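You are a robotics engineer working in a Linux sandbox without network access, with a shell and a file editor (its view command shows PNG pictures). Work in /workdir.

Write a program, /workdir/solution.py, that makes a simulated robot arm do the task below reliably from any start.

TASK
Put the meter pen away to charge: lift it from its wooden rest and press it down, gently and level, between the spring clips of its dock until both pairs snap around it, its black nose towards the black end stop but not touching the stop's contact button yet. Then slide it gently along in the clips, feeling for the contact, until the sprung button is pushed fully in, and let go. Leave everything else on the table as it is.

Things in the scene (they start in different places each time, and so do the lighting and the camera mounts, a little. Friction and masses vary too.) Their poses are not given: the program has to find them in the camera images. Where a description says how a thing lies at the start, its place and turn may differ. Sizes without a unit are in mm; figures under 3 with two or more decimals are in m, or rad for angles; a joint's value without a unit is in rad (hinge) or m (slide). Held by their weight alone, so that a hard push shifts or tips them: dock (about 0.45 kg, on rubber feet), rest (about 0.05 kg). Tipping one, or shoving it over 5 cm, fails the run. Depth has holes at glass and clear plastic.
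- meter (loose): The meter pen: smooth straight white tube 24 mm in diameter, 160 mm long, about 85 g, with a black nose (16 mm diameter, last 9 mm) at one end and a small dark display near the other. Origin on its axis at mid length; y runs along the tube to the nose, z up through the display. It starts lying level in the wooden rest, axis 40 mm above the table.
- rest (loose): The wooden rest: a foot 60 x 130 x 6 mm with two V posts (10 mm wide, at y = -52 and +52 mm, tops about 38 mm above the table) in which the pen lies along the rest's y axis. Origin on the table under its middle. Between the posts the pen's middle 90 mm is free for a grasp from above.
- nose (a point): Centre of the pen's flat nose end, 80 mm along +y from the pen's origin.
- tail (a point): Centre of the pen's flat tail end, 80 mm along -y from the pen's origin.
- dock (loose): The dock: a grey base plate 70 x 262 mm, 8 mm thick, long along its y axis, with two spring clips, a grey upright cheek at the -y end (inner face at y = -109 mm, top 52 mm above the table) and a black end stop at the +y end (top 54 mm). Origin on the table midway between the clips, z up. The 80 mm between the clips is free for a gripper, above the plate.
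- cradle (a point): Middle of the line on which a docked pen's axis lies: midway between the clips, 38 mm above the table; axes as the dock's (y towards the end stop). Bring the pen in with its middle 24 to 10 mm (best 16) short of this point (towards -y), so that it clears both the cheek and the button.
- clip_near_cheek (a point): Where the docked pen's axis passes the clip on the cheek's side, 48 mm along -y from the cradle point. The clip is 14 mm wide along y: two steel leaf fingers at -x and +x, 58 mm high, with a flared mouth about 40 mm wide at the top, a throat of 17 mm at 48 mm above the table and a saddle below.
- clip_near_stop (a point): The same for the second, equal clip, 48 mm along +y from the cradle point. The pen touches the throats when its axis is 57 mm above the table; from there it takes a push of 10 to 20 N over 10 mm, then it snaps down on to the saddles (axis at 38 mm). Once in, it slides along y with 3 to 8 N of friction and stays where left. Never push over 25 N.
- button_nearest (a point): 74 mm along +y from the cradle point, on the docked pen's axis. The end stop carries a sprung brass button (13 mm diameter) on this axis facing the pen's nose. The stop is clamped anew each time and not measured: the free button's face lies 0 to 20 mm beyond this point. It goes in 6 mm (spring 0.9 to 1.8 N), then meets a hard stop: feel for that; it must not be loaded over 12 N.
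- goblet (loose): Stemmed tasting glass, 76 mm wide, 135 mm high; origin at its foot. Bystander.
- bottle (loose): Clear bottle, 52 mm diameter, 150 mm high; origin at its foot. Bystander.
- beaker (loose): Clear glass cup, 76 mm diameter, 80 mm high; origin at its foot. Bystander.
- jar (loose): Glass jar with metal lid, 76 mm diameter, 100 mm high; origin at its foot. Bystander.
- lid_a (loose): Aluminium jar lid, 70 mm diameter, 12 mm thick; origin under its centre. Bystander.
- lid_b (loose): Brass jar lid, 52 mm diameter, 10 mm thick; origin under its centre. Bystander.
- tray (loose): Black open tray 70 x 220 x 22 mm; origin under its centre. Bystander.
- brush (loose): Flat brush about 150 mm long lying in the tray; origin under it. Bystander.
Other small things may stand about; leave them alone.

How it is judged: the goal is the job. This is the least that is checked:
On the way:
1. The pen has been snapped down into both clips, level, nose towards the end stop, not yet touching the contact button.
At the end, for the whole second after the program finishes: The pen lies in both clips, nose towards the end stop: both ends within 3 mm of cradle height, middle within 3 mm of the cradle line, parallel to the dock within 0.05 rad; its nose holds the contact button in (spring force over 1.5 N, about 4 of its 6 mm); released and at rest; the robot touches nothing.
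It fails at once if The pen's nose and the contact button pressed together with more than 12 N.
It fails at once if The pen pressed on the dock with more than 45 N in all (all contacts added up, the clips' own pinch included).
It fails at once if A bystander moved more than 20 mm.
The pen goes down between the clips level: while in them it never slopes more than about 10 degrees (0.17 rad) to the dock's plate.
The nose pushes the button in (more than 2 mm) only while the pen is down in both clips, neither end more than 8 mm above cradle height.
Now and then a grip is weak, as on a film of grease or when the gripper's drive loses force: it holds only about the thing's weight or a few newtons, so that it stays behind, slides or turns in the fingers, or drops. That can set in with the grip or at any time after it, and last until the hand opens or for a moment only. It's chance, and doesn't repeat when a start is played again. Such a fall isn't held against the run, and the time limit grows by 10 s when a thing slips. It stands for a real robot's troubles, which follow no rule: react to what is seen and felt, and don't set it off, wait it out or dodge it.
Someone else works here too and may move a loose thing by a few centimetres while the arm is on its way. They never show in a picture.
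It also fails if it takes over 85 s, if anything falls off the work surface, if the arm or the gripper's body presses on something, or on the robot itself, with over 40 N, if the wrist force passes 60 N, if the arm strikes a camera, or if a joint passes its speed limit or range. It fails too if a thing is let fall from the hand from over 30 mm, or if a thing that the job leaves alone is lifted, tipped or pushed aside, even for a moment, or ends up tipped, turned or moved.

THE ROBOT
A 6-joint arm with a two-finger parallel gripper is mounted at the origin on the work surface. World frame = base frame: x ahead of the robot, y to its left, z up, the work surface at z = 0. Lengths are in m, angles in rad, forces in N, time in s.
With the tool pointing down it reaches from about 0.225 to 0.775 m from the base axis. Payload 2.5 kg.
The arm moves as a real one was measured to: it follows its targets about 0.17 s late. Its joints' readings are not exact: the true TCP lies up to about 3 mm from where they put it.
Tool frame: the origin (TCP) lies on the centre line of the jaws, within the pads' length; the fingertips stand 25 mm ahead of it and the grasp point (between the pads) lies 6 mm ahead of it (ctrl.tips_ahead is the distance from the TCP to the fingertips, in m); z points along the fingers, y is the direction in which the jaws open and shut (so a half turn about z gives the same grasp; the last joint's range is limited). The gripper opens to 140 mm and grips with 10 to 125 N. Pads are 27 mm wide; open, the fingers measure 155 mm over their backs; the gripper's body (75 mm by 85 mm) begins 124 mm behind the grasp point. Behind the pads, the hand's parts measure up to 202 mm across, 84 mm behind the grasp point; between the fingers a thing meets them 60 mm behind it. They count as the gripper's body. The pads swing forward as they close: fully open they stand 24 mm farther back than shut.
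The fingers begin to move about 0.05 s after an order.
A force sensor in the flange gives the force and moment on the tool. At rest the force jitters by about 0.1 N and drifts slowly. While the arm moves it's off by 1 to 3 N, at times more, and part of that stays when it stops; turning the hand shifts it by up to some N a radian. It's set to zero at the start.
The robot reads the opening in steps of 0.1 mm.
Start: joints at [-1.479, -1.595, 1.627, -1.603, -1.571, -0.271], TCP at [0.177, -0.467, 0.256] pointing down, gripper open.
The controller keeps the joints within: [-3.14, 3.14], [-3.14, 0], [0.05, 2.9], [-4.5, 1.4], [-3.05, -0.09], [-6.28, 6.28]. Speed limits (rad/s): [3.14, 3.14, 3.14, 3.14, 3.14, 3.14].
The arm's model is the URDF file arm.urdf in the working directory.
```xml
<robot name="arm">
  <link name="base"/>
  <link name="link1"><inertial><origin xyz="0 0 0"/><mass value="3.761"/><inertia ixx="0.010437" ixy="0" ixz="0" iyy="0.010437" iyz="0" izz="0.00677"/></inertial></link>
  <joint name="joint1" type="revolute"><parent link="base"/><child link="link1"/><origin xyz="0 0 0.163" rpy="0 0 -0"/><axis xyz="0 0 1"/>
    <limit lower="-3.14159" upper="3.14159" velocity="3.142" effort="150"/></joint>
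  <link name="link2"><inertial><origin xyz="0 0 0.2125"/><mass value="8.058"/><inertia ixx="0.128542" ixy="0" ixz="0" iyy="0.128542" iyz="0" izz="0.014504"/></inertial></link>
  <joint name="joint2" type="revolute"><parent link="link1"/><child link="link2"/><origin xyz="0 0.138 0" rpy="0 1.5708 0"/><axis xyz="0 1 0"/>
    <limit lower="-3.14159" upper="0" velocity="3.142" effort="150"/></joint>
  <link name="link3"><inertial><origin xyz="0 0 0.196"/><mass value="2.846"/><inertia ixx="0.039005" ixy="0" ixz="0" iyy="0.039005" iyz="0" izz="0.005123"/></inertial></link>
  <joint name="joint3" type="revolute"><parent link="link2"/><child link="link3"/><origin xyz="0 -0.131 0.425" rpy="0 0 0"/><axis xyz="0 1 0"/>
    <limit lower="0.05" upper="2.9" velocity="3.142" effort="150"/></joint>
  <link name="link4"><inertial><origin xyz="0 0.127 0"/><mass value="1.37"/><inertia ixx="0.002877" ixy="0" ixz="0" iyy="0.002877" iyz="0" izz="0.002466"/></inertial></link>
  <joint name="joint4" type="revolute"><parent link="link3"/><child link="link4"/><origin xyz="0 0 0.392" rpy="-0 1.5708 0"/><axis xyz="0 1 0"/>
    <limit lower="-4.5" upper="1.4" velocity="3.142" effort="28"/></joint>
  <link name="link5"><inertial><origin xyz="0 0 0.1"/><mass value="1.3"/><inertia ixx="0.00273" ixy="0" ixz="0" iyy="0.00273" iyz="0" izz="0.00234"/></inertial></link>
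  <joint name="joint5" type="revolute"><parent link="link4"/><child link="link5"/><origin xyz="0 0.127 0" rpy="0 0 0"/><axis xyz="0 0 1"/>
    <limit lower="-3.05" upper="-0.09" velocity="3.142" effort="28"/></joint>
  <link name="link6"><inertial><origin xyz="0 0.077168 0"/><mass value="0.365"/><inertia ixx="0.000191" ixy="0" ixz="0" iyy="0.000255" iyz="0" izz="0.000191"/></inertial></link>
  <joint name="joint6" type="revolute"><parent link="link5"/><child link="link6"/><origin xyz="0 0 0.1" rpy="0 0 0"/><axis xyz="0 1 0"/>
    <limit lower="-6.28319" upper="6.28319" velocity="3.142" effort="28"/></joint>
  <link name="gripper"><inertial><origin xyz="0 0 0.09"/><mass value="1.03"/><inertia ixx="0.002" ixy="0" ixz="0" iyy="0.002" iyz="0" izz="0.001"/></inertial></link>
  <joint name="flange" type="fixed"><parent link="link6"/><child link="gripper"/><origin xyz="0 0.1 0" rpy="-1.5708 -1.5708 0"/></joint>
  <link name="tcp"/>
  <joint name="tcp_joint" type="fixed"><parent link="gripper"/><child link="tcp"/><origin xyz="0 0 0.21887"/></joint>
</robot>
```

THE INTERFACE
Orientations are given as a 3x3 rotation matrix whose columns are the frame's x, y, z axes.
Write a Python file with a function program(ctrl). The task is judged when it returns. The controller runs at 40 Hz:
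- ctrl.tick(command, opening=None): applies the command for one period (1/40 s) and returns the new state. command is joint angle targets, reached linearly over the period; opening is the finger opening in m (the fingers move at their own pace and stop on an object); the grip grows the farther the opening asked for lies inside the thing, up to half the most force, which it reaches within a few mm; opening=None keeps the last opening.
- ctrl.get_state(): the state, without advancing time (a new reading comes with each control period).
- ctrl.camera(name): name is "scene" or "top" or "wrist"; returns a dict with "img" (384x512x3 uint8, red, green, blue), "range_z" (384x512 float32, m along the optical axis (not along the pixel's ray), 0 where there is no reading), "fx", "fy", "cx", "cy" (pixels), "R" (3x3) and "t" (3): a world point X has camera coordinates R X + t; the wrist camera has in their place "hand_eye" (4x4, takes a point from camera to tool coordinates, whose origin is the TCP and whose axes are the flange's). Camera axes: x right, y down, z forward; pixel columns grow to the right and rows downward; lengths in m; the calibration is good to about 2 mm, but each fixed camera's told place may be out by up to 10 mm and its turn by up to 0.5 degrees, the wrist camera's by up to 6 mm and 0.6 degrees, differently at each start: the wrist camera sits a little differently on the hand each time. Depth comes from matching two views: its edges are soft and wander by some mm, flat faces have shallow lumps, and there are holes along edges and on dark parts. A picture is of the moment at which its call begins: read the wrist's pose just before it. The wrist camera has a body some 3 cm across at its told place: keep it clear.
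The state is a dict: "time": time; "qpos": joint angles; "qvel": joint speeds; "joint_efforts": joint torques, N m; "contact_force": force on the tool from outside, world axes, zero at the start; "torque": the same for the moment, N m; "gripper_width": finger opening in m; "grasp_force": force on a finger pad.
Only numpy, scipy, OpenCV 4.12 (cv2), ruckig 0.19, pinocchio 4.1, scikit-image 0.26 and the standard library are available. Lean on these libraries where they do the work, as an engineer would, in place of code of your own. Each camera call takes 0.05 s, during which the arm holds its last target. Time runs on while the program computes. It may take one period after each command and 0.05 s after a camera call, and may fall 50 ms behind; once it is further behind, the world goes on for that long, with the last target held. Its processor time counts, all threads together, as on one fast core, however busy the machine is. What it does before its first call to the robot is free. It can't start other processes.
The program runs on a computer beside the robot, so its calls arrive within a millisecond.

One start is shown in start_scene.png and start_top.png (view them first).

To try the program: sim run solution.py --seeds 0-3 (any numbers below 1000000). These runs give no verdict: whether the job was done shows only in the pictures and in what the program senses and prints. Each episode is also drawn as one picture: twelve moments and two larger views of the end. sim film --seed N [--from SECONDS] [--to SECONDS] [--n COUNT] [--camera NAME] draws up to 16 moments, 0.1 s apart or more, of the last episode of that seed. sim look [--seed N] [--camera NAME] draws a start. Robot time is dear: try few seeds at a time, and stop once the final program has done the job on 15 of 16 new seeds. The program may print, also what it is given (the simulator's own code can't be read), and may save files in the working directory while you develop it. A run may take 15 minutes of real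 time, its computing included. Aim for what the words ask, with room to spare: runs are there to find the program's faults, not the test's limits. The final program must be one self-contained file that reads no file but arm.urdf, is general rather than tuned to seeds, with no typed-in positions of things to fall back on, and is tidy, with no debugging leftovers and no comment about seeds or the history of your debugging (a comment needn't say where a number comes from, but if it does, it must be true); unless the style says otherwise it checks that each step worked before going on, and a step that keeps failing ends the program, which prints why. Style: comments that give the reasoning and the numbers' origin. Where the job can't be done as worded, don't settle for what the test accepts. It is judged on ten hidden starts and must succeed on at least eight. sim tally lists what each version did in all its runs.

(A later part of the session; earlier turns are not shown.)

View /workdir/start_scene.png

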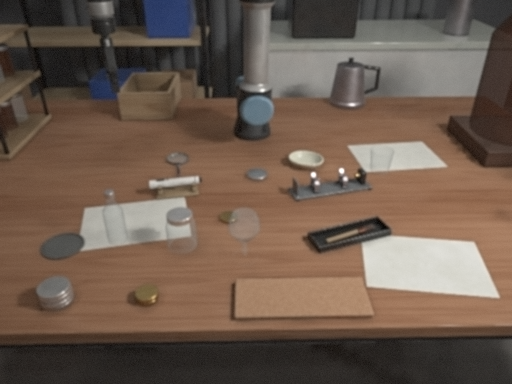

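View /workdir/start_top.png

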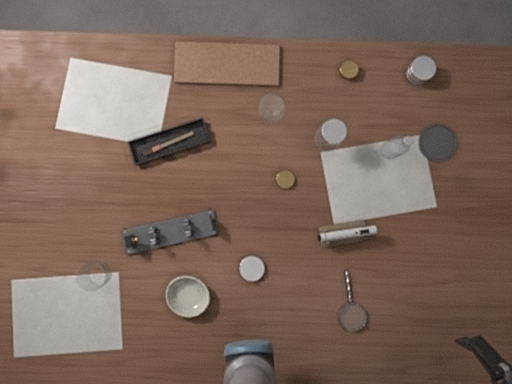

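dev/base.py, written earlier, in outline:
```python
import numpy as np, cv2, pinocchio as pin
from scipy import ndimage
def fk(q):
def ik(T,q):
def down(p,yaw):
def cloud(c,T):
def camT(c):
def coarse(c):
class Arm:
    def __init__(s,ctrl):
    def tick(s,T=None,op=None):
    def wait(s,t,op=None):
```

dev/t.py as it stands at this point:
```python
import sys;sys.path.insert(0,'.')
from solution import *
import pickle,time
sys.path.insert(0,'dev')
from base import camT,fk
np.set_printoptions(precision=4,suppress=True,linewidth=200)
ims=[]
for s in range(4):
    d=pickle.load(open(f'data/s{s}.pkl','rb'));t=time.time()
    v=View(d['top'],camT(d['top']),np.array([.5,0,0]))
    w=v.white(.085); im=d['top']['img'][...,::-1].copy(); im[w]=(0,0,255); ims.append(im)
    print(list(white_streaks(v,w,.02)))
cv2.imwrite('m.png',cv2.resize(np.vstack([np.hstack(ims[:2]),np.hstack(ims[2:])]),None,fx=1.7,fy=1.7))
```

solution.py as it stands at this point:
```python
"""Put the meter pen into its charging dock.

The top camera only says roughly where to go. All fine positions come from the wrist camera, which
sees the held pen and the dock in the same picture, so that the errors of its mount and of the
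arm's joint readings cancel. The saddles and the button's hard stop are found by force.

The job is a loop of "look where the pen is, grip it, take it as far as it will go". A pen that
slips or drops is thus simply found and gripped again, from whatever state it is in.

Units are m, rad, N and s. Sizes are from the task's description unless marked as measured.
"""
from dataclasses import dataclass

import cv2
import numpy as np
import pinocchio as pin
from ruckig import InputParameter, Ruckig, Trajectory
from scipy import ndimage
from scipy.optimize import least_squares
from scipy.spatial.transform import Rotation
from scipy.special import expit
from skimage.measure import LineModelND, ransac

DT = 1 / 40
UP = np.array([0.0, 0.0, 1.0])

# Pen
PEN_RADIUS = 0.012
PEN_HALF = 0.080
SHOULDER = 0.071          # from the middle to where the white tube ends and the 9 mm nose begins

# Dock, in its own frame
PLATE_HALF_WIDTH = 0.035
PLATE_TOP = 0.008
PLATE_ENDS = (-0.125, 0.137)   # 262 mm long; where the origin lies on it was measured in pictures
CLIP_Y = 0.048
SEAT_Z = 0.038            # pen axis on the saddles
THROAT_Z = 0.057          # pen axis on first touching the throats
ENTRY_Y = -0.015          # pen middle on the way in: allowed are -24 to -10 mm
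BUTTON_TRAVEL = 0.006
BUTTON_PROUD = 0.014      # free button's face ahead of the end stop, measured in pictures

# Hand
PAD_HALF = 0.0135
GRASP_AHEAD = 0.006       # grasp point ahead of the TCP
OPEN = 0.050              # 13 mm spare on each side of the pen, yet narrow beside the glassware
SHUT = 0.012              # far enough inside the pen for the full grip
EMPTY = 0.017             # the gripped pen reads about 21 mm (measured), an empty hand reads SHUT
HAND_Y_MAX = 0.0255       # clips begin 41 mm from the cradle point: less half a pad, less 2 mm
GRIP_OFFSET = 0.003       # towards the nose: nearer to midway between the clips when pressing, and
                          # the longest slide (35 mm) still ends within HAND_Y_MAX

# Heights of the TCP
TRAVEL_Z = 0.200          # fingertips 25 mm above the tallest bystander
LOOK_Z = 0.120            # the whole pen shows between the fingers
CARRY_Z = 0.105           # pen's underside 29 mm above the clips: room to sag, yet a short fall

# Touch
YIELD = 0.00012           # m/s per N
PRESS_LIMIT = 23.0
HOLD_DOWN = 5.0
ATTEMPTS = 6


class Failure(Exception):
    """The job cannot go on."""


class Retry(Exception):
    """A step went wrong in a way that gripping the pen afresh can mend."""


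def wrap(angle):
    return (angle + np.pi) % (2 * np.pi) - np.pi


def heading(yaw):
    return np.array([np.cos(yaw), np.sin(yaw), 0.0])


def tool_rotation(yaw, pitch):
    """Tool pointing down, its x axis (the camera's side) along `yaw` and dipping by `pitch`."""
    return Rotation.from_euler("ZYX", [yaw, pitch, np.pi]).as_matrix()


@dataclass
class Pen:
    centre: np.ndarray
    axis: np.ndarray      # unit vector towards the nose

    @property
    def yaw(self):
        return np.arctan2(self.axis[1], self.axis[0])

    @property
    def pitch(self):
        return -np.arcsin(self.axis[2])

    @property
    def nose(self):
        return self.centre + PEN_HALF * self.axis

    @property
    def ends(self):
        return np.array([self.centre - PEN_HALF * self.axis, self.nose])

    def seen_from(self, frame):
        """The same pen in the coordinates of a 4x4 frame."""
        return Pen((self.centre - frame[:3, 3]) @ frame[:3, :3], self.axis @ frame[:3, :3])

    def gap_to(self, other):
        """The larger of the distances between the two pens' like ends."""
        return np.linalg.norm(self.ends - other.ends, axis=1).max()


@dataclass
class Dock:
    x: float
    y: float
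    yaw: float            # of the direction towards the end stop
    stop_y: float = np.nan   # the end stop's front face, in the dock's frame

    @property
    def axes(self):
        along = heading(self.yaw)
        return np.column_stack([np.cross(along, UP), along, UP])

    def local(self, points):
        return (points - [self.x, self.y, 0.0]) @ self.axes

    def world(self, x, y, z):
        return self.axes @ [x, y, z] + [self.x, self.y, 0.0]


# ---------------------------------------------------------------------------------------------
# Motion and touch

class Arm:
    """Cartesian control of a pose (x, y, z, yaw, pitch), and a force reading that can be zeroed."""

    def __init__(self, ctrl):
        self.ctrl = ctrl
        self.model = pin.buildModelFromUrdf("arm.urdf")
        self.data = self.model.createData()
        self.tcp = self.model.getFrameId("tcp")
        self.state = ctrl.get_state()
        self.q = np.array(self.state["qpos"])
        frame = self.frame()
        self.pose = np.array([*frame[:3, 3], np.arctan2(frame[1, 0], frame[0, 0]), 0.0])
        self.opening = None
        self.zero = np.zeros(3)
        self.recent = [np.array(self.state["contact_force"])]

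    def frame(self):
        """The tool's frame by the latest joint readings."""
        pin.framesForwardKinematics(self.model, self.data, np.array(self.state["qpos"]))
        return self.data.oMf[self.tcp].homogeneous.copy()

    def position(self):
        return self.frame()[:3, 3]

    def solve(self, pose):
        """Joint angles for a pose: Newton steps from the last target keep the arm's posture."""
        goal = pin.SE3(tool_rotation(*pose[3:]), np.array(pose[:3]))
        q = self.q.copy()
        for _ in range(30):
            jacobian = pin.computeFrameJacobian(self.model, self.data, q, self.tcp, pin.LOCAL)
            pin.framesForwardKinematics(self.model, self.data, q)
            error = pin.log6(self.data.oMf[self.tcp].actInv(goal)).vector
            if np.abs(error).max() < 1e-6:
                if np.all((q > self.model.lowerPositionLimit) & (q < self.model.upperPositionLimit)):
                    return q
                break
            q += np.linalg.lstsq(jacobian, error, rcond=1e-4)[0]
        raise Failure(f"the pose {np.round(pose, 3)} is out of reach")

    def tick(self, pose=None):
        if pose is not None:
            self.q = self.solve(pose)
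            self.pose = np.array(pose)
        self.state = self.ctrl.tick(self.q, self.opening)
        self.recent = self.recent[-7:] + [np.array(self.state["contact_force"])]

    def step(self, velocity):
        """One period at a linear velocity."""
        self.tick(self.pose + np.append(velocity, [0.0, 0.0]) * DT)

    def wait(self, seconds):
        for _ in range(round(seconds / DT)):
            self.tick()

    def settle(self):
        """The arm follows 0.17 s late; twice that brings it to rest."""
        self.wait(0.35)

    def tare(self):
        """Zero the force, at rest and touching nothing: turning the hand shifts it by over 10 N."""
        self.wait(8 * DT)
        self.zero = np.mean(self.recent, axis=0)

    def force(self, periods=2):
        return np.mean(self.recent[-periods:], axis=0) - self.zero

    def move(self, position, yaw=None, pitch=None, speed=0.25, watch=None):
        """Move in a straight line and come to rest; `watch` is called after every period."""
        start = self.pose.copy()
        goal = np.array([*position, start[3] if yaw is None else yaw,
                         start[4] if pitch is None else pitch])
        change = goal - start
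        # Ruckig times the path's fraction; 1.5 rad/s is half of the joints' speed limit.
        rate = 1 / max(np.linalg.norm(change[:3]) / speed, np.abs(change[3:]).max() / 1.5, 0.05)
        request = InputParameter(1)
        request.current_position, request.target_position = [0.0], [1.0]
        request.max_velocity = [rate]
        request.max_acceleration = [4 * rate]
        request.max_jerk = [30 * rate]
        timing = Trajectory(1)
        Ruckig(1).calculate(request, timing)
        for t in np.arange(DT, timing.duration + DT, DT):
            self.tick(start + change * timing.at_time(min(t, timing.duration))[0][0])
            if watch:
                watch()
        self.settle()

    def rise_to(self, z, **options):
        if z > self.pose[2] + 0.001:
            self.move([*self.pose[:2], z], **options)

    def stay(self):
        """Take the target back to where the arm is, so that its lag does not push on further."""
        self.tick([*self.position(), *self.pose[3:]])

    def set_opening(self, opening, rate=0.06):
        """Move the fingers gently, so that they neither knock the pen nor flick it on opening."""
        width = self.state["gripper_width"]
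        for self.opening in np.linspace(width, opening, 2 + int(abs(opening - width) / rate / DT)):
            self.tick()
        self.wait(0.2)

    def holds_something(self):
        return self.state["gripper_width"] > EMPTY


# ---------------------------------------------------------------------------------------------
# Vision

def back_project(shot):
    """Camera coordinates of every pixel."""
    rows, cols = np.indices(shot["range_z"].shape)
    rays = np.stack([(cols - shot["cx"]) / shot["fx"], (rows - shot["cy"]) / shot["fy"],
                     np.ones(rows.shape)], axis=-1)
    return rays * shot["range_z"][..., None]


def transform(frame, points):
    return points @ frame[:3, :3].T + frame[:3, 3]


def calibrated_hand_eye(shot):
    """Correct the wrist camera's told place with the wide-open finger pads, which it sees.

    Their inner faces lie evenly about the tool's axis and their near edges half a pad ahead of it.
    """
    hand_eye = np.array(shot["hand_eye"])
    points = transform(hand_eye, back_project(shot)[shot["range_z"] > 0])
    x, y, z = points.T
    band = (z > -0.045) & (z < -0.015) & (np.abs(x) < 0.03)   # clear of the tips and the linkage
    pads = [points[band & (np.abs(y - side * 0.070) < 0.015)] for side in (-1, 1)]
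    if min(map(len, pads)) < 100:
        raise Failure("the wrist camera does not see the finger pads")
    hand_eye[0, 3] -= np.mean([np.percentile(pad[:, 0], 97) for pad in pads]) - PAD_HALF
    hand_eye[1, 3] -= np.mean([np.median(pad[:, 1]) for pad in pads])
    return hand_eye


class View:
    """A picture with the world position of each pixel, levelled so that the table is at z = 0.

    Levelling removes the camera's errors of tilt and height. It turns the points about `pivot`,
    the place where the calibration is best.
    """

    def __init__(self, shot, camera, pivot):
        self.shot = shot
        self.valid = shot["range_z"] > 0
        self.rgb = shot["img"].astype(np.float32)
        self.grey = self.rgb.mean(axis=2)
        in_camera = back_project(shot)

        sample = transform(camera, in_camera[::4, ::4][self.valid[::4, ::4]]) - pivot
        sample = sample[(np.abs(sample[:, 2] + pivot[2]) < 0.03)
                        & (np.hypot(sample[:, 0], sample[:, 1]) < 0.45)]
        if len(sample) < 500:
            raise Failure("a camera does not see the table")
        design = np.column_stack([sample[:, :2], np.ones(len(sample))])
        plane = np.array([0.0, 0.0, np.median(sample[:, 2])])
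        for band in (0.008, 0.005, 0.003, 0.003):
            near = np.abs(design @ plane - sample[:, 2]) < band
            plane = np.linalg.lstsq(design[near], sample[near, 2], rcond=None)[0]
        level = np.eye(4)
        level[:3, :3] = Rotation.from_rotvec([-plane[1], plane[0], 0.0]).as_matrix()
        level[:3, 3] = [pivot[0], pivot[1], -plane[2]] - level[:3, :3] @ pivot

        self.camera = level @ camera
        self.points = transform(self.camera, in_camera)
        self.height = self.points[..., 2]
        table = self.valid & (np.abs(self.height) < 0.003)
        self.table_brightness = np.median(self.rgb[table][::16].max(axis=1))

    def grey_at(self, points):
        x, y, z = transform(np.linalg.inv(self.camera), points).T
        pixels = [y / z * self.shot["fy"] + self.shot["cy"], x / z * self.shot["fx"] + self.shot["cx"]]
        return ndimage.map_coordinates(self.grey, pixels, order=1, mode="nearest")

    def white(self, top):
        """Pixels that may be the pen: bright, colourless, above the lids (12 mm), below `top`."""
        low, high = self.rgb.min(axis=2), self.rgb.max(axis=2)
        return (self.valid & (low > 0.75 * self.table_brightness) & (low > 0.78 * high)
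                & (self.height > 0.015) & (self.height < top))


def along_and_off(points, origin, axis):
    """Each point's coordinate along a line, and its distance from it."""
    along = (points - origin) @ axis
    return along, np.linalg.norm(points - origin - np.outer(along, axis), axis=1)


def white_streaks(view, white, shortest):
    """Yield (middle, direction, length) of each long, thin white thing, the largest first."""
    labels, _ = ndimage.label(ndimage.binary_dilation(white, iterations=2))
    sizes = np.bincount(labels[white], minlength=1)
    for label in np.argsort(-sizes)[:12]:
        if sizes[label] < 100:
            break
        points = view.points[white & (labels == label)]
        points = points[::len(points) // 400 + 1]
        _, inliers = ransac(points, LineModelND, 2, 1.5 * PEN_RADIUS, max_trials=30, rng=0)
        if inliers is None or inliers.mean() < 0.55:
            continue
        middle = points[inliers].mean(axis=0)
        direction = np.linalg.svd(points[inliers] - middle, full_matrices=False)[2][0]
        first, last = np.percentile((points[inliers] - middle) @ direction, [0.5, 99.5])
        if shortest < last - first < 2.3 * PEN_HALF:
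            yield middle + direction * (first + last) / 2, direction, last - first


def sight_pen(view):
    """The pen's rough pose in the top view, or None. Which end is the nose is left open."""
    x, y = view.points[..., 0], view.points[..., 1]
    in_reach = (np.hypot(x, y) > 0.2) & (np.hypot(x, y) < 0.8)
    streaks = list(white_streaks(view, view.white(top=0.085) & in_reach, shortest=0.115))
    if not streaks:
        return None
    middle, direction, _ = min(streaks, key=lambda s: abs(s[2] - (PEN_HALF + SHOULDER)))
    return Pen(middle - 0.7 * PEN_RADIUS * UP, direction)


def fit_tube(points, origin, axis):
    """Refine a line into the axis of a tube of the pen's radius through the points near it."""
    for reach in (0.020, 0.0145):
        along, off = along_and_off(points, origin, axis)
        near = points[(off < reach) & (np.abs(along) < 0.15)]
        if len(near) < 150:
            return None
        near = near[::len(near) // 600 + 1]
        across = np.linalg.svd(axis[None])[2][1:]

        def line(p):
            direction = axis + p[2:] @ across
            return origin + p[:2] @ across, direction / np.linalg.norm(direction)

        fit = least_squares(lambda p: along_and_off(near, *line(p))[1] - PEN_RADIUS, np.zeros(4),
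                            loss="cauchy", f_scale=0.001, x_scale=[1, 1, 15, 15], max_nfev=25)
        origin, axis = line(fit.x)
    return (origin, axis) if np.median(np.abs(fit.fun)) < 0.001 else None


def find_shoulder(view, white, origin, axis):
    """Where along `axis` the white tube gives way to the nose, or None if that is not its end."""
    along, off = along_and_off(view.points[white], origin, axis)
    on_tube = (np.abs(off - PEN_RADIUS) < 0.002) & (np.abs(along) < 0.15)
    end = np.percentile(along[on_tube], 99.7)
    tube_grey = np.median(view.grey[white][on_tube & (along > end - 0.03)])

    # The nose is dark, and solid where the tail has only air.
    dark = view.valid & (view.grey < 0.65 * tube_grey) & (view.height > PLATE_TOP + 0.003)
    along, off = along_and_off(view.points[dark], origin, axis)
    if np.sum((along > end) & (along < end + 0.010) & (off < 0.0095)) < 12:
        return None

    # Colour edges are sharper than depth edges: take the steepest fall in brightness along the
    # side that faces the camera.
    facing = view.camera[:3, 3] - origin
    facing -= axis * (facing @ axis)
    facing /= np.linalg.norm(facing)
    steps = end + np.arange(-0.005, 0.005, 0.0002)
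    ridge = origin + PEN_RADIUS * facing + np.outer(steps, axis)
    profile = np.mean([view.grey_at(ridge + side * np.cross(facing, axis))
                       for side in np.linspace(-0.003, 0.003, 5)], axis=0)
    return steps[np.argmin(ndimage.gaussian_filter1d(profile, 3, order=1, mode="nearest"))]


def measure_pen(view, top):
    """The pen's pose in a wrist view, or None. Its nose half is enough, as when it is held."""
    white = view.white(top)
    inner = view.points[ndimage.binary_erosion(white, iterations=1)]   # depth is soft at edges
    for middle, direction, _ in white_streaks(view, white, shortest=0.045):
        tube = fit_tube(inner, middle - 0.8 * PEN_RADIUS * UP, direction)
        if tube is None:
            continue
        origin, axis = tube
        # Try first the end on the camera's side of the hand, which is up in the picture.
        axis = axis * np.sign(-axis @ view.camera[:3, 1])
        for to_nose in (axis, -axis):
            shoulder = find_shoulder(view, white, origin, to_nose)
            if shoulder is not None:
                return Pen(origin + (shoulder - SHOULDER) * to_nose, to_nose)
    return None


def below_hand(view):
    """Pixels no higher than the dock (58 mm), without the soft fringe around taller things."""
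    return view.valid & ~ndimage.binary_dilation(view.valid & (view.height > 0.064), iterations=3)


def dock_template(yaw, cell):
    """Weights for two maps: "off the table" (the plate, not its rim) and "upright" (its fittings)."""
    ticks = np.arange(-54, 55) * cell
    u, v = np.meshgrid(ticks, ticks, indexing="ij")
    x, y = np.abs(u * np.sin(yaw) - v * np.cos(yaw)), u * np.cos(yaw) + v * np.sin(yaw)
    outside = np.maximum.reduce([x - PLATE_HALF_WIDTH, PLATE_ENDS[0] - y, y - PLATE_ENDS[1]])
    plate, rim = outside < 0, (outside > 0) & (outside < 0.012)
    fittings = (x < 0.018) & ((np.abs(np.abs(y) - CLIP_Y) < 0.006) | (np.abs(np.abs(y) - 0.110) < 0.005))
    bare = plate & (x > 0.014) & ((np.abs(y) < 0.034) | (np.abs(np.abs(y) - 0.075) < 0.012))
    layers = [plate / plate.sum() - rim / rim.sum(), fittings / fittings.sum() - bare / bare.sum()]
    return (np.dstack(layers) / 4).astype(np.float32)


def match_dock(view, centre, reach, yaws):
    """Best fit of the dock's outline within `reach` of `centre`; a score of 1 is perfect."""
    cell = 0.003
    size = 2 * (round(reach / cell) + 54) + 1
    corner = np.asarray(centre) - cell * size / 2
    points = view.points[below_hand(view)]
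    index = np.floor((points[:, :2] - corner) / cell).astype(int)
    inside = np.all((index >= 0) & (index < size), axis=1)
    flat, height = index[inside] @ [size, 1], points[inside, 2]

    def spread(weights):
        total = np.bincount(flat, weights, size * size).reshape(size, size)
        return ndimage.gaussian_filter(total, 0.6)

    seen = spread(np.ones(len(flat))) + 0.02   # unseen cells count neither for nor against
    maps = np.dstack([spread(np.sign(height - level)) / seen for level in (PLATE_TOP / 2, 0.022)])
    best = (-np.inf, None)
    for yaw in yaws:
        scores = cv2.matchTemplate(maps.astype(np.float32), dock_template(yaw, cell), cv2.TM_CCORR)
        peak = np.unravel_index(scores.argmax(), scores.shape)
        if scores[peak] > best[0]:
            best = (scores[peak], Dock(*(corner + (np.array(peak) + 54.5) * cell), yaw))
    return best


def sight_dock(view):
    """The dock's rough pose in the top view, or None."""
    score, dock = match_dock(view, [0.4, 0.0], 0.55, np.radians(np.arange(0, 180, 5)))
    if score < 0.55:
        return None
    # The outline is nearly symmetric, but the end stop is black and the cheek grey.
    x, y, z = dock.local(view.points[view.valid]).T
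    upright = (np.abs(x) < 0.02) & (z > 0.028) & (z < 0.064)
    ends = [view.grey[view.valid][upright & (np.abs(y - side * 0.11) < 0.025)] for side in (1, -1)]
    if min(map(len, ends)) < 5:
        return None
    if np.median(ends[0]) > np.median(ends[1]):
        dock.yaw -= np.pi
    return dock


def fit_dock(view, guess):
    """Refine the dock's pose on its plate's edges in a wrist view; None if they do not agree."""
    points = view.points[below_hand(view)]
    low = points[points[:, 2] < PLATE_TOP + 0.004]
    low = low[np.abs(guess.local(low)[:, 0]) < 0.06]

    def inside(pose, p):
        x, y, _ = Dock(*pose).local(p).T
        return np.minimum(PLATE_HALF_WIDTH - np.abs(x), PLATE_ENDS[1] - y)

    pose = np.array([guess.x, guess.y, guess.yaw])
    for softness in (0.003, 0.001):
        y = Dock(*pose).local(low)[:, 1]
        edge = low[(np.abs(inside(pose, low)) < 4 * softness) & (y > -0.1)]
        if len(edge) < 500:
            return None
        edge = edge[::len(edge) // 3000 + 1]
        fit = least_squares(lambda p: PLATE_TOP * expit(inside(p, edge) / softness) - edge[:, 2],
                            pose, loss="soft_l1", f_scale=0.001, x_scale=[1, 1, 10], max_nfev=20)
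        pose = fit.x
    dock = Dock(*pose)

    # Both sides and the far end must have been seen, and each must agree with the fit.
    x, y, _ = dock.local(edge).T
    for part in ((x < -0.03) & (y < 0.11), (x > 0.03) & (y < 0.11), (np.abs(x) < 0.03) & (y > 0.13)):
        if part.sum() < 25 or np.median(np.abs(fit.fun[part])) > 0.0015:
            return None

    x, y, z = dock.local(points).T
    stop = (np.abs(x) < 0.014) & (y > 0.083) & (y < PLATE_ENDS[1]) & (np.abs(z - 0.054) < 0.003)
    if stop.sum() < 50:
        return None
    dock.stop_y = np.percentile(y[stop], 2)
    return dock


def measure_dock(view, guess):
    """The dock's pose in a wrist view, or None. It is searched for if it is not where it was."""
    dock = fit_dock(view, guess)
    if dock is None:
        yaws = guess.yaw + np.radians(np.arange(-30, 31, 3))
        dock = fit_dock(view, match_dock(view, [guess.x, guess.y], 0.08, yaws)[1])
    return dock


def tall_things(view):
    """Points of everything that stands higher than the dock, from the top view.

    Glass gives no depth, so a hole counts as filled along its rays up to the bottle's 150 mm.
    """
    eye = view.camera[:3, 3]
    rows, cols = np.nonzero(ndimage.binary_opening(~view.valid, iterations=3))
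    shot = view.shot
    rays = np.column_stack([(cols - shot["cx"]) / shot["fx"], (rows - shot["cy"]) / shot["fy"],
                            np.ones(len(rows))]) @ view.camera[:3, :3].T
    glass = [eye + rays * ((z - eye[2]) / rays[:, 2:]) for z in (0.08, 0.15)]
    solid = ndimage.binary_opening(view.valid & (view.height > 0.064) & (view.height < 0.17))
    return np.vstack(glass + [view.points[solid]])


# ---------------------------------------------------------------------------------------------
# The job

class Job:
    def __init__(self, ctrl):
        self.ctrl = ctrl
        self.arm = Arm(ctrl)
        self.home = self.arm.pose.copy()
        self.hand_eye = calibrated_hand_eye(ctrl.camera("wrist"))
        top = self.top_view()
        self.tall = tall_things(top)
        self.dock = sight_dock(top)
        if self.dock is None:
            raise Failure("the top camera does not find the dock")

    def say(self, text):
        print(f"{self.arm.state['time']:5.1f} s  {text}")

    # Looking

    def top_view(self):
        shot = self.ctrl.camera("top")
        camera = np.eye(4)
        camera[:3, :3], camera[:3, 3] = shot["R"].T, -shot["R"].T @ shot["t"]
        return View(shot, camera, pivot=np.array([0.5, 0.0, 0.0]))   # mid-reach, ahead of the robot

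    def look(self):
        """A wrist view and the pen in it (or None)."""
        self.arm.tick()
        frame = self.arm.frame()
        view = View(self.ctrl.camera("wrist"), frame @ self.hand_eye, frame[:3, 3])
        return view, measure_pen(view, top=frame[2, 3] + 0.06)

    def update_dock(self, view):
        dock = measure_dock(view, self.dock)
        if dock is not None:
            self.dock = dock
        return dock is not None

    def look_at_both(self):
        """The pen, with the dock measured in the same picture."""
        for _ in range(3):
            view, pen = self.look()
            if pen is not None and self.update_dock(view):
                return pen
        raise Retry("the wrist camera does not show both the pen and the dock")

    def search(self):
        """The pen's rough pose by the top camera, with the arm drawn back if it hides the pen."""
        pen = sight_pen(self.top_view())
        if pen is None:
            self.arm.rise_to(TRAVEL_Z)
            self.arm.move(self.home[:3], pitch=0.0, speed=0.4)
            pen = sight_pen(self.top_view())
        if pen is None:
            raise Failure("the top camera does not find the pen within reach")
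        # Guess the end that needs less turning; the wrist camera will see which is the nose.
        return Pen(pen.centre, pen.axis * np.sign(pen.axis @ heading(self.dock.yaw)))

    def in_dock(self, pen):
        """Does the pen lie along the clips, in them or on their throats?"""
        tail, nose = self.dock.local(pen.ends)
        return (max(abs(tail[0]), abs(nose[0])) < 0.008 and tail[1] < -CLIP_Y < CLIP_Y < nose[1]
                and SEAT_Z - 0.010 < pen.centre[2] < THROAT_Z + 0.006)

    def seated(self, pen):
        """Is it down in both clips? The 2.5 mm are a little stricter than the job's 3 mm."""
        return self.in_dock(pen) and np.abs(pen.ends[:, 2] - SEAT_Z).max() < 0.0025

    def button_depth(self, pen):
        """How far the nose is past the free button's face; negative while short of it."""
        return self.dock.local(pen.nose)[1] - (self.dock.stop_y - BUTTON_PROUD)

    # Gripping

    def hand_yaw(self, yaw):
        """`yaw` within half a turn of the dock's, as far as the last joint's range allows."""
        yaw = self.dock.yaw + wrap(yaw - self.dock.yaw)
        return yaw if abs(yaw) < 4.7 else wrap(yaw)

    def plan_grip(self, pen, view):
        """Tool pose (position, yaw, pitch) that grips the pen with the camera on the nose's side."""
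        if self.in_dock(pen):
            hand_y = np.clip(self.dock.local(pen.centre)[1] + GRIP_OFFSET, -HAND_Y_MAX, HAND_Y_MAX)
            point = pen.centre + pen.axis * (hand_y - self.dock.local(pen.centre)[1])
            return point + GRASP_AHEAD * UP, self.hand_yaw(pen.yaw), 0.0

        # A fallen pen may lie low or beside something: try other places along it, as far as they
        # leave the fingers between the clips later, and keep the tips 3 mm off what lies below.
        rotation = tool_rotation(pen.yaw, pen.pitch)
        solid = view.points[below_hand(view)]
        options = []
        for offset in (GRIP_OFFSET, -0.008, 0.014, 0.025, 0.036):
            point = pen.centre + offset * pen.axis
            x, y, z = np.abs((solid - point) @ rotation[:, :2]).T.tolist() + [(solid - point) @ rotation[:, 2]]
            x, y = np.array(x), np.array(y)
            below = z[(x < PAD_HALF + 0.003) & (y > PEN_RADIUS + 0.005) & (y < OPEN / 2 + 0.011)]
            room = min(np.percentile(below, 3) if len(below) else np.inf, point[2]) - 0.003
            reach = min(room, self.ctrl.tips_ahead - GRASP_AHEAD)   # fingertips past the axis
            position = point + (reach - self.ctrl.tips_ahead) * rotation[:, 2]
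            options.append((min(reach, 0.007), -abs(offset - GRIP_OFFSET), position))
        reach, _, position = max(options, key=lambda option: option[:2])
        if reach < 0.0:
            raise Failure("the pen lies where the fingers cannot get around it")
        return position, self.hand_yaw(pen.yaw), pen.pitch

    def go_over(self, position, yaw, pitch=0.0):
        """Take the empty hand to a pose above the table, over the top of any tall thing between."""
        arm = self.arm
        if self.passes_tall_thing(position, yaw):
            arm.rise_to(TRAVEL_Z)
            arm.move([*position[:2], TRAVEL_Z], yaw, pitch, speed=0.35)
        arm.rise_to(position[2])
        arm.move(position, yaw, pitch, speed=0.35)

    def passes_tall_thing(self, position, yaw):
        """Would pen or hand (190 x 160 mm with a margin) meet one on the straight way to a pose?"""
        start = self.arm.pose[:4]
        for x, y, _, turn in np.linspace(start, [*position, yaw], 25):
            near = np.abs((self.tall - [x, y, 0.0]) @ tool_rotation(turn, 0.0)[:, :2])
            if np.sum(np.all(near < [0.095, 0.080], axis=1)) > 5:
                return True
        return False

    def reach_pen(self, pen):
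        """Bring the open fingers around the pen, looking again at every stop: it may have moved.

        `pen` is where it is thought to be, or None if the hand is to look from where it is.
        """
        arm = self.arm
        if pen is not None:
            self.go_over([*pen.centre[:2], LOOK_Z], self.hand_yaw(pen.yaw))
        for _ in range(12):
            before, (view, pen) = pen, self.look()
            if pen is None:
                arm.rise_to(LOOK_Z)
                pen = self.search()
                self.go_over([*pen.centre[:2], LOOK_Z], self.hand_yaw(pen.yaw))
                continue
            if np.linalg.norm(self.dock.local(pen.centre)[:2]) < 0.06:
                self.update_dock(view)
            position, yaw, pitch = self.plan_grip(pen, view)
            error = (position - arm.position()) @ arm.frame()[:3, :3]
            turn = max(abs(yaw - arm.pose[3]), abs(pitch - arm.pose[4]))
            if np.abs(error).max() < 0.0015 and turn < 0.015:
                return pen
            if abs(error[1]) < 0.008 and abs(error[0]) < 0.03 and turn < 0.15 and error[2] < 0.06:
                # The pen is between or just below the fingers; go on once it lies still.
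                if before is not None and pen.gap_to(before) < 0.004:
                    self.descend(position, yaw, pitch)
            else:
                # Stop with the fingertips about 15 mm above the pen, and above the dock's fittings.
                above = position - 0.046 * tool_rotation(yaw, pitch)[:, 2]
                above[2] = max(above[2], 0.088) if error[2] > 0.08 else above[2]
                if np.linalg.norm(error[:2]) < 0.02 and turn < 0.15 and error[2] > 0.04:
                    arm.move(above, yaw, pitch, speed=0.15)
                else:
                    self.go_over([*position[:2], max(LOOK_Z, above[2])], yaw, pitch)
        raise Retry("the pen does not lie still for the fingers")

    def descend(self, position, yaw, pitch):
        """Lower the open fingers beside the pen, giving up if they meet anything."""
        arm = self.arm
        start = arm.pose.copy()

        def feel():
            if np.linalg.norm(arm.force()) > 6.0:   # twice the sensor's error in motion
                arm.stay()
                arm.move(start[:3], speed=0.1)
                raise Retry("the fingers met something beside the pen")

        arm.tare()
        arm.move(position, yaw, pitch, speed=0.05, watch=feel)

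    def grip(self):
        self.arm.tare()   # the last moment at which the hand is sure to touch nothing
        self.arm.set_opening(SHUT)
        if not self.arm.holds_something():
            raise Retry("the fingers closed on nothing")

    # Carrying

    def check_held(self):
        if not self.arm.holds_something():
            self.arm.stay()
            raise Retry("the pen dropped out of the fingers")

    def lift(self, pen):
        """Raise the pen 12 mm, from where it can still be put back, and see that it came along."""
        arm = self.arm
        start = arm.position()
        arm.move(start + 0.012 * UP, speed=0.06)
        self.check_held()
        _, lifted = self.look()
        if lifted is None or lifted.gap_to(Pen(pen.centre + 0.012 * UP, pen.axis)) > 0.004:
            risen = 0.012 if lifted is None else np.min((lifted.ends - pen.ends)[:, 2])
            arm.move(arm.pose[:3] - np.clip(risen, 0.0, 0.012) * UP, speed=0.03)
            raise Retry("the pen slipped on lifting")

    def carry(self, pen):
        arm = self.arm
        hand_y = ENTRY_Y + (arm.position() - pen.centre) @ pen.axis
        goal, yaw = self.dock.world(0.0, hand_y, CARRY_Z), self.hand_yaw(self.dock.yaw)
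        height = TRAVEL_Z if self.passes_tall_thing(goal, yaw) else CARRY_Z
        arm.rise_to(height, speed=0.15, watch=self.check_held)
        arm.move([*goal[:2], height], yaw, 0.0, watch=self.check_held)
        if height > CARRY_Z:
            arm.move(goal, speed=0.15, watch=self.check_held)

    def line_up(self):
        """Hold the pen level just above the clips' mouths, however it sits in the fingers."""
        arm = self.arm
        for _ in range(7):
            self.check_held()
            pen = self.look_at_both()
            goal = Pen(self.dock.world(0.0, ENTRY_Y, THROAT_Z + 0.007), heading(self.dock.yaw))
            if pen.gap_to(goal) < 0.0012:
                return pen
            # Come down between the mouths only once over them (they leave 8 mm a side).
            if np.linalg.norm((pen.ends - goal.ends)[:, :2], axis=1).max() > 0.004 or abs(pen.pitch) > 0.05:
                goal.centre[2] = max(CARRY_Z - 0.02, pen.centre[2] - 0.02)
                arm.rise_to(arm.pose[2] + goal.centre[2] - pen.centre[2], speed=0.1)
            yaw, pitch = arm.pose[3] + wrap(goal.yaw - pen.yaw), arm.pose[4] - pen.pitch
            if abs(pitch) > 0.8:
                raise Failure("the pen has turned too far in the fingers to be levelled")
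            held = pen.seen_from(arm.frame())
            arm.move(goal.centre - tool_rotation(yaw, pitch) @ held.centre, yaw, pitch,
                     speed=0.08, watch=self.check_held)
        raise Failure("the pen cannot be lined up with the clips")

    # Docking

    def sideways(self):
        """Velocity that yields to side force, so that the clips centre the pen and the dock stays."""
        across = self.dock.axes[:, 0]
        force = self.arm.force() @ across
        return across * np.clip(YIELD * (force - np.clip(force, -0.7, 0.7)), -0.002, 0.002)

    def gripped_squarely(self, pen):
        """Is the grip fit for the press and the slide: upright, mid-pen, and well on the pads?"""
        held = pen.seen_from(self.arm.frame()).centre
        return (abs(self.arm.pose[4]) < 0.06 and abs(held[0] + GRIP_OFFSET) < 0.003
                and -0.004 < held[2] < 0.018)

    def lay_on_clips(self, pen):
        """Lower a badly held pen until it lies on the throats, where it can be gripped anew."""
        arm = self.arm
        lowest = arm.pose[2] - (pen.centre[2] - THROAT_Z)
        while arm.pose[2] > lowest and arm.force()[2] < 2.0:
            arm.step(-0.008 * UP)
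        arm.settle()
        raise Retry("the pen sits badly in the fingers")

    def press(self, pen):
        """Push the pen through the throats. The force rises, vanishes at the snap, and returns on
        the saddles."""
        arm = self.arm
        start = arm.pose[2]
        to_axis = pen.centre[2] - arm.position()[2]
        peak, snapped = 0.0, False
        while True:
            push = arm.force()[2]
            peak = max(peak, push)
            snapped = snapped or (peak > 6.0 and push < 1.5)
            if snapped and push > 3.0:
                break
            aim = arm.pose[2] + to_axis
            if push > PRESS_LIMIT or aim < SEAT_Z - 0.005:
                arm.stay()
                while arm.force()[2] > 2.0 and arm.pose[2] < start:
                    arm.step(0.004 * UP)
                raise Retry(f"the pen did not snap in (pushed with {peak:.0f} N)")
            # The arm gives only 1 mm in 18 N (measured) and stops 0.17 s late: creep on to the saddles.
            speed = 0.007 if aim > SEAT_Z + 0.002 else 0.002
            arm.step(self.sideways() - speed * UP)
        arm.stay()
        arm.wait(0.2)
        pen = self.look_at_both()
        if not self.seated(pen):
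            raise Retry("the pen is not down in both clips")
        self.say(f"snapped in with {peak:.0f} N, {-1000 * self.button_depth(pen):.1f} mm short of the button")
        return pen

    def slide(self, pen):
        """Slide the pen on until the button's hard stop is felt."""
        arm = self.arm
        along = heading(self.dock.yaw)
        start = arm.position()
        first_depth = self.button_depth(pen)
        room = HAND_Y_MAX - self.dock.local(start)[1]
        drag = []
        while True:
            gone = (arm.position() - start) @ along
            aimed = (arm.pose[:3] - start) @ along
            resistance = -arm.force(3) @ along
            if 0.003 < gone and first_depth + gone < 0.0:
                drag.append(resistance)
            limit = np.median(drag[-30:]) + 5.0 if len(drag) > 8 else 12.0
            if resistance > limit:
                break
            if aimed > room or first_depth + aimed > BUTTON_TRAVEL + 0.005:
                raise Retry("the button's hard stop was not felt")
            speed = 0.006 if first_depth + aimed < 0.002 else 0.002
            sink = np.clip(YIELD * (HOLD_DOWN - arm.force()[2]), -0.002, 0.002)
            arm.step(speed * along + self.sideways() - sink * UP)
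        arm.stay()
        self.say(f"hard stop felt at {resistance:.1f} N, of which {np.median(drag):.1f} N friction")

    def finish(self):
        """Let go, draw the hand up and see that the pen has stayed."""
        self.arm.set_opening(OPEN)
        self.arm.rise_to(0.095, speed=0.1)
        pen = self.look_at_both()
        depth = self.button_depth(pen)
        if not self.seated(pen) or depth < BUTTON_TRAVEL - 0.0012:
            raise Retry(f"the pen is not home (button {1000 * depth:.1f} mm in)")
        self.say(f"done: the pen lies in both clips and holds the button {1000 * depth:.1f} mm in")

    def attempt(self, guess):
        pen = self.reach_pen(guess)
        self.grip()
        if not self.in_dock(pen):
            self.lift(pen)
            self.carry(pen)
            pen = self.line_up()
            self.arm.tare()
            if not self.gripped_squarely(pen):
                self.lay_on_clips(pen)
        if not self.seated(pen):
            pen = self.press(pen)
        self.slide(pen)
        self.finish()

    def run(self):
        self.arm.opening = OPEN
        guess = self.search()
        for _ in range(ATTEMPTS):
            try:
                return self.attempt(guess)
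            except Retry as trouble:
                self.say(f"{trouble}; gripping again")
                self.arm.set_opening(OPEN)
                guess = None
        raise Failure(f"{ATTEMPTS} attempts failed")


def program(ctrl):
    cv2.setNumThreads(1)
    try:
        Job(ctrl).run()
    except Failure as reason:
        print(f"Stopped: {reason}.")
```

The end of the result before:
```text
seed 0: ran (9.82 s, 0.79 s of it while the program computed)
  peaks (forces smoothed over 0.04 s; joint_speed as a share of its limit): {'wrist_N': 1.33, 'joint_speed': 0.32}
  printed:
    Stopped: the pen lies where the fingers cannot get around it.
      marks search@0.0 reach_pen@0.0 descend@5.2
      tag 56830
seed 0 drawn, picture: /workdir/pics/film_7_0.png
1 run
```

```bash
cd /workdir; cat > dev/lib.py <<'E'
import sys;sys.path.insert(0,'.');sys.path.insert(0,'dev')
from solution import *
import pickle,time
from base import camT,fk
np.set_printoptions(precision=2,suppress=True,linewidth=200)
def load(tag):
    d=pickle.load(open(f'data/r_{tag}.pkl','rb')); d['HE']=calibrated_hand_eye(d['shots'][0][2]); return d
def view(d,i):
    n,st,c=d['shots'][i]
    if n=='top': return View(c,camT(c),np.array([.5,0,0])),None
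    T=fk(st['qpos']); return View(c,T@d['HE'],T[:3,3]),T
def trace(d,t0,t1,every=4,zero=None):
    k=Dock(**d['marks'][-1][2])
    L=[l for l in d['log'] if t0<=l[0]['time']<=t1]
    z=np.mean([l[0]['contact_force'] for l in L[:3]],0) if zero is None else zero
    zt=np.mean([l[0]['torque'] for l in L[:3]],0)
    for st,q,op in L[::every]:
        print('%.2f'%st['time'],k.local(fk(st['qpos'])[:3,3])*1000,k.local(fk(q)[:3,3])*1000,'F',(st['contact_force']-z)@k.axes,'M',(st['torque']-zt)@k.axes,'%.1f %.0f'%(st['gripper_width']*1000,st['grasp_force']))
E
cat > dev/t.py <<'E'
from lib import *
d=load(56830)
for i,(n,st,c) in enumerate(d['shots']):
    v,T=view(d,i)
    if T is not None: print(n,st['time'],T[:3,3]*1000,measure_pen(v,T[2,3]+.06))
E
python3 dev/t.py
```

```text
wrist 0.0 [ 177.45 -467.46  256.19] Pen(centre=array([ 0.46, -0.13,  0.04]), axis=array([-0.19, -0.98, -0.  ]))
wrist 3.9583 [ 471.26 -125.84  120.12] Pen(centre=array([ 0.47, -0.12,  0.04]), axis=array([ 0.17,  0.99, -0.  ]))
wrist 5.15 [ 468.68 -121.67   91.19] Pen(centre=array([ 0.47, -0.12,  0.04]), axis=array([0.18, 0.98, 0.  ]))
wrist 7.1833 [ 468.82 -121.91   45.08] Pen(centre=array([ 0.47, -0.12,  0.04]), axis=array([0.17, 0.98, 0.  ]))
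wrist 8.3917 [ 468.82 -121.91   45.04] Pen(centre=array([ 0.47, -0.12,  0.04]), axis=array([0.17, 0.98, 0.  ]))
```

```bash
cd /workdir; python3 - <<'E'
s=open('solution.py').read()
def between(a,b,new):
    global s
    i=s.index(a); j=s.index(b,i); s=s[:i]+new+s[j:]
between("    def grey_at(self","    def white(",'''    def sample(self, points):
        """For world points: the brightness there, and how far behind them the seen surface lies
        (0 at a hole)."""
        x, y, z = transform(np.linalg.inv(self.camera), points).T
        pixels = [y / z * self.shot["fy"] + self.shot["cy"], x / z * self.shot["fx"] + self.shot["cx"]]
        grey = ndimage.map_coordinates(self.grey, pixels, order=1, mode="nearest")
        depth = ndimage.map_coordinates(self.shot["range_z"], pixels, order=0, cval=9.0)
        return grey, np.where(depth > 0, depth - z, 0.0)

''')
between("    # The nose is dark, and solid","def measure_pen",'''    facing = view.camera[:3, 3] - origin
    facing -= axis * (facing @ axis)
    facing /= np.linalg.norm(facing)

    def strip(steps, radius):
        """Samples of a 6 mm wide strip along the side that faces the camera."""
        ridge = origin + radius * facing + np.outer(steps, axis)
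        return np.mean([view.sample(ridge + side * np.cross(facing, axis))
                        for side in np.linspace(-0.003, 0.003, 5)], axis=0)

    # The nose (radius 8 mm) is dark, and solid where the tail has only air.
    grey, behind = strip(end + np.linspace(0.003, 0.006, 5), 0.008)
    if np.median(grey) > 0.7 * tube_grey or abs(np.median(behind)) > 0.005:
        return None

    # Colour edges are sharper than depth edges: take the steepest fall in brightness.
    steps = end + np.arange(-0.005, 0.005, 0.0002)
    slope = ndimage.gaussian_filter1d(strip(steps, PEN_RADIUS)[0], 3, order=1, mode="nearest")
    return steps[np.argmin(slope)]


''')
between("            x, y, z = np.abs((solid","            below =",'''            x, y, z = ((solid - point) @ rotation).T
            x, y = np.abs(x), np.abs(y)
''')
between("        for _ in range(12):","    def descend",'''        for _ in range(12):
            before, (view, pen) = pen, self.look()
            if pen is None:
                arm.rise_to(LOOK_Z)
                pen = self.search()
                self.go_over([*pen.centre[:2], LOOK_Z], self.hand_yaw(pen.yaw))
                continue
            if np.linalg.norm(self.dock.local(pen.centre)[:2]) < 0.06:
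                self.update_dock(view)
            if not self.in_dock(pen) and arm.pose[2] < CLEAR_Z - 0.001:
                arm.rise_to(CLEAR_Z, speed=0.1)   # or the fingers would pass for obstacles
                continue

            position, yaw, pitch = self.plan_grip(pen, view)
            ahead, aside, down = (position - arm.position()) @ arm.frame()[:3, :3]
            turned = max(abs(yaw - arm.pose[3]), abs(pitch - arm.pose[4])) < 0.15
            above = position - (CLEAR_Z - position[2]) / np.cos(pitch) * tool_rotation(yaw, pitch)[:, 2]
            if turned and abs(aside) < 0.005 and abs(ahead) < 0.03 and arm.pose[2] < CLEAR_Z + 0.002:
                if before is not None and pen.gap_to(before) < 0.004:   # it is not rolling
                    self.descend(position, yaw, pitch)
                    _, now = self.look()
                    if now is not None and now.gap_to(pen) < 0.004:
                        return now
            elif turned and np.hypot(ahead, aside) < 0.04:
                arm.rise_to(CLEAR_Z, speed=0.1)
                arm.move(above, yaw, pitch, speed=0.15)
            else:
                self.go_over([*above[:2], LOOK_Z], yaw, pitch)
        raise Retry("the pen does not lie still for the fingers")

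''')
s=s.replace("ahead, aside, down = (position - arm.position()) @ arm.frame()[:3, :3]","ahead, aside, _ = (position - arm.position()) @ arm.frame()[:3, :3]")
s=s.replace("CARRY_Z = ","CLEAR_Z = 0.100           # fingertips 6 mm above a pen that lies on top of the clips\nCARRY_Z = ",1)
s=s.replace("self.arm.rise_to(0.095, speed=0.1)","self.arm.rise_to(CLEAR_Z, speed=0.1)")
open('solution.py','w').write(s)
E
python3 dev/t.py; cat solution.py dev/wrap.py > dev/run.py;  sim run dev/run.py --seeds 0
```

```text
wrist 0.0 [ 177.45 -467.46  256.19] Pen(centre=array([ 0.46, -0.13,  0.04]), axis=array([-0.19, -0.98, -0.  ]))
wrist 3.9583 [ 471.26 -125.84  120.12] Pen(centre=array([ 0.47, -0.12,  0.04]), axis=array([ 0.17,  0.99, -0.  ]))
wrist 5.15 [ 468.68 -121.67   91.19] Pen(centre=array([ 0.47, -0.12,  0.04]), axis=array([0.18, 0.98, 0.  ]))
wrist 7.1833 [ 468.82 -121.91   45.08] Pen(centre=array([ 0.47, -0.12,  0.04]), axis=array([0.17, 0.98, 0.  ]))
wrist 8.3917 [ 468.82 -121.91   45.04] Pen(centre=array([ 0.47, -0.12,  0.04]), axis=array([0.17, 0.98, 0.  ]))
seed 0: stopped at 95.01 s: out of time (95.01 s, 0.53 s of it while the program computed)
  peaks (forces smoothed over 0.04 s; joint_speed as a share of its limit): {'wrist_N': 12.94, 'joint_speed': 0.32}
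  printed:
      9.9 s  the pen slipped on lifting; gripping again
     26.6 s  snapped in with 14 N, 25.6 mm short of the button
     35.7 s  the button's hard stop was not felt; gripping again
     59.7 s  the button's hard stop was not felt; gripping again
seed 0 drawn, picture: /workdir/pics/film_8_0.png
1 run
```

```bash
cd /workdir; ls -la data
```

View /workdir/pics/film_8_0.png

```bash
cd /workdir; sim film --seed 0 --from 24 --to 39 --n 16 --camera wrist
```

```text
total 69320
drwxr-xr-x 2 agent agent     4096 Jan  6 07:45 .
drwxr-xr-x 5 agent agent     4096 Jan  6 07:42 ..
-rw-r--r-- 1 agent agent 19578832 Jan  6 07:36 c0.pkl
-rw-r--r-- 1 agent agent 19578832 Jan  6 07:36 c1.pkl
-rw-r--r-- 1 agent agent  9778219 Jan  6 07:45 r_56830.pkl
-rw-r--r-- 1 agent agent  5506987 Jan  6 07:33 s0.pkl
-rw-r--r-- 1 agent agent  5506987 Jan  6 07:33 s1.pkl
-rw-r--r-- 1 agent agent  5506987 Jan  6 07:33 s2.pkl
-rw-r--r-- 1 agent agent  5506987 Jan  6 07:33 s3.pkl
```

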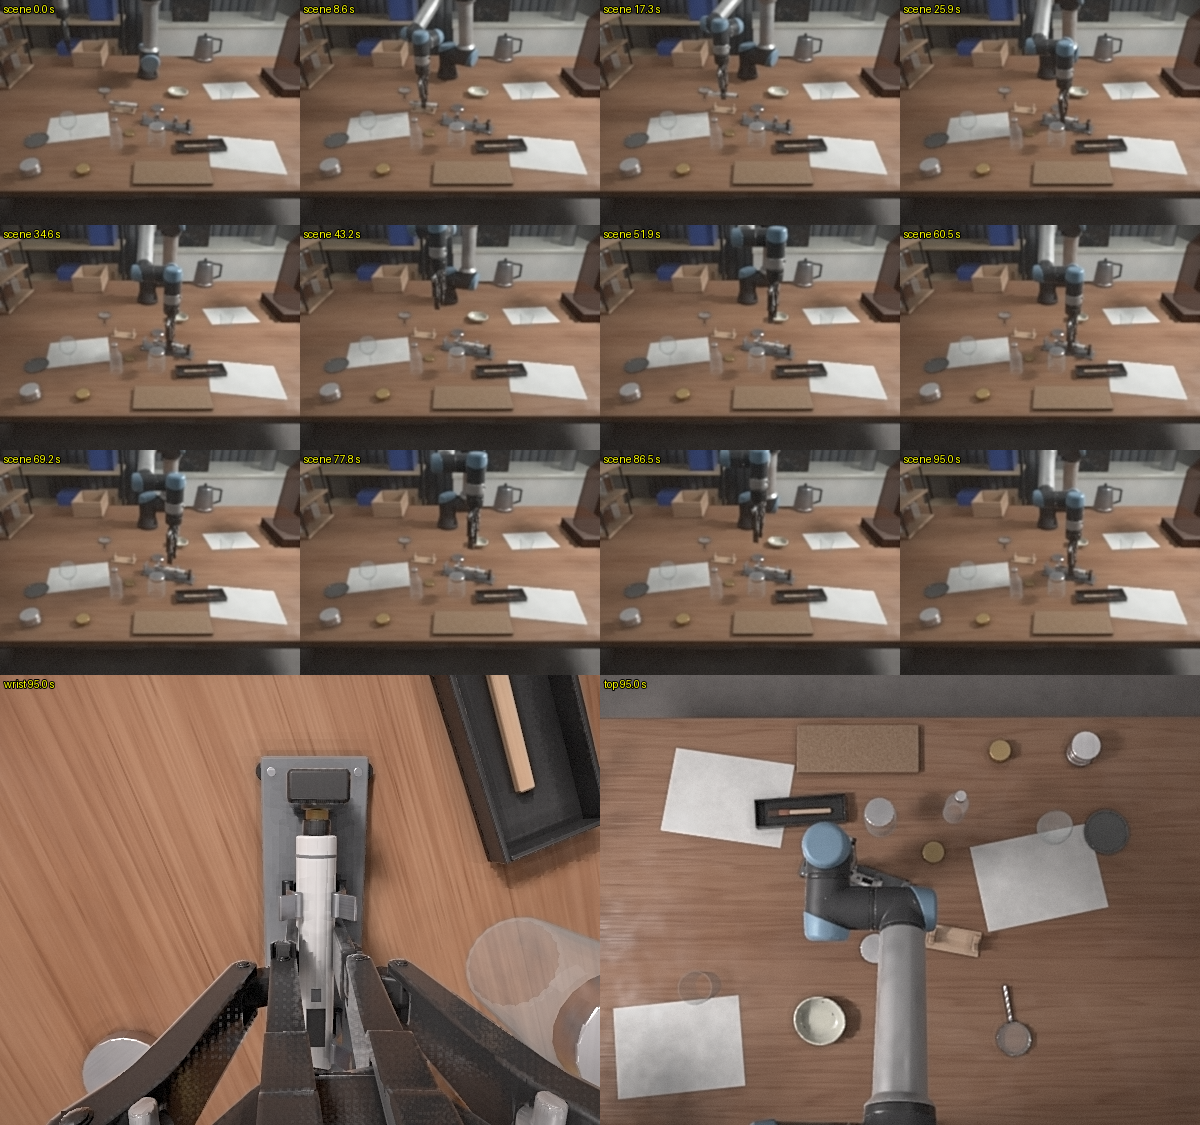

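```text
picture: /workdir/pics/part_0_0.png
```

View /workdir/pics/part_0_0.png

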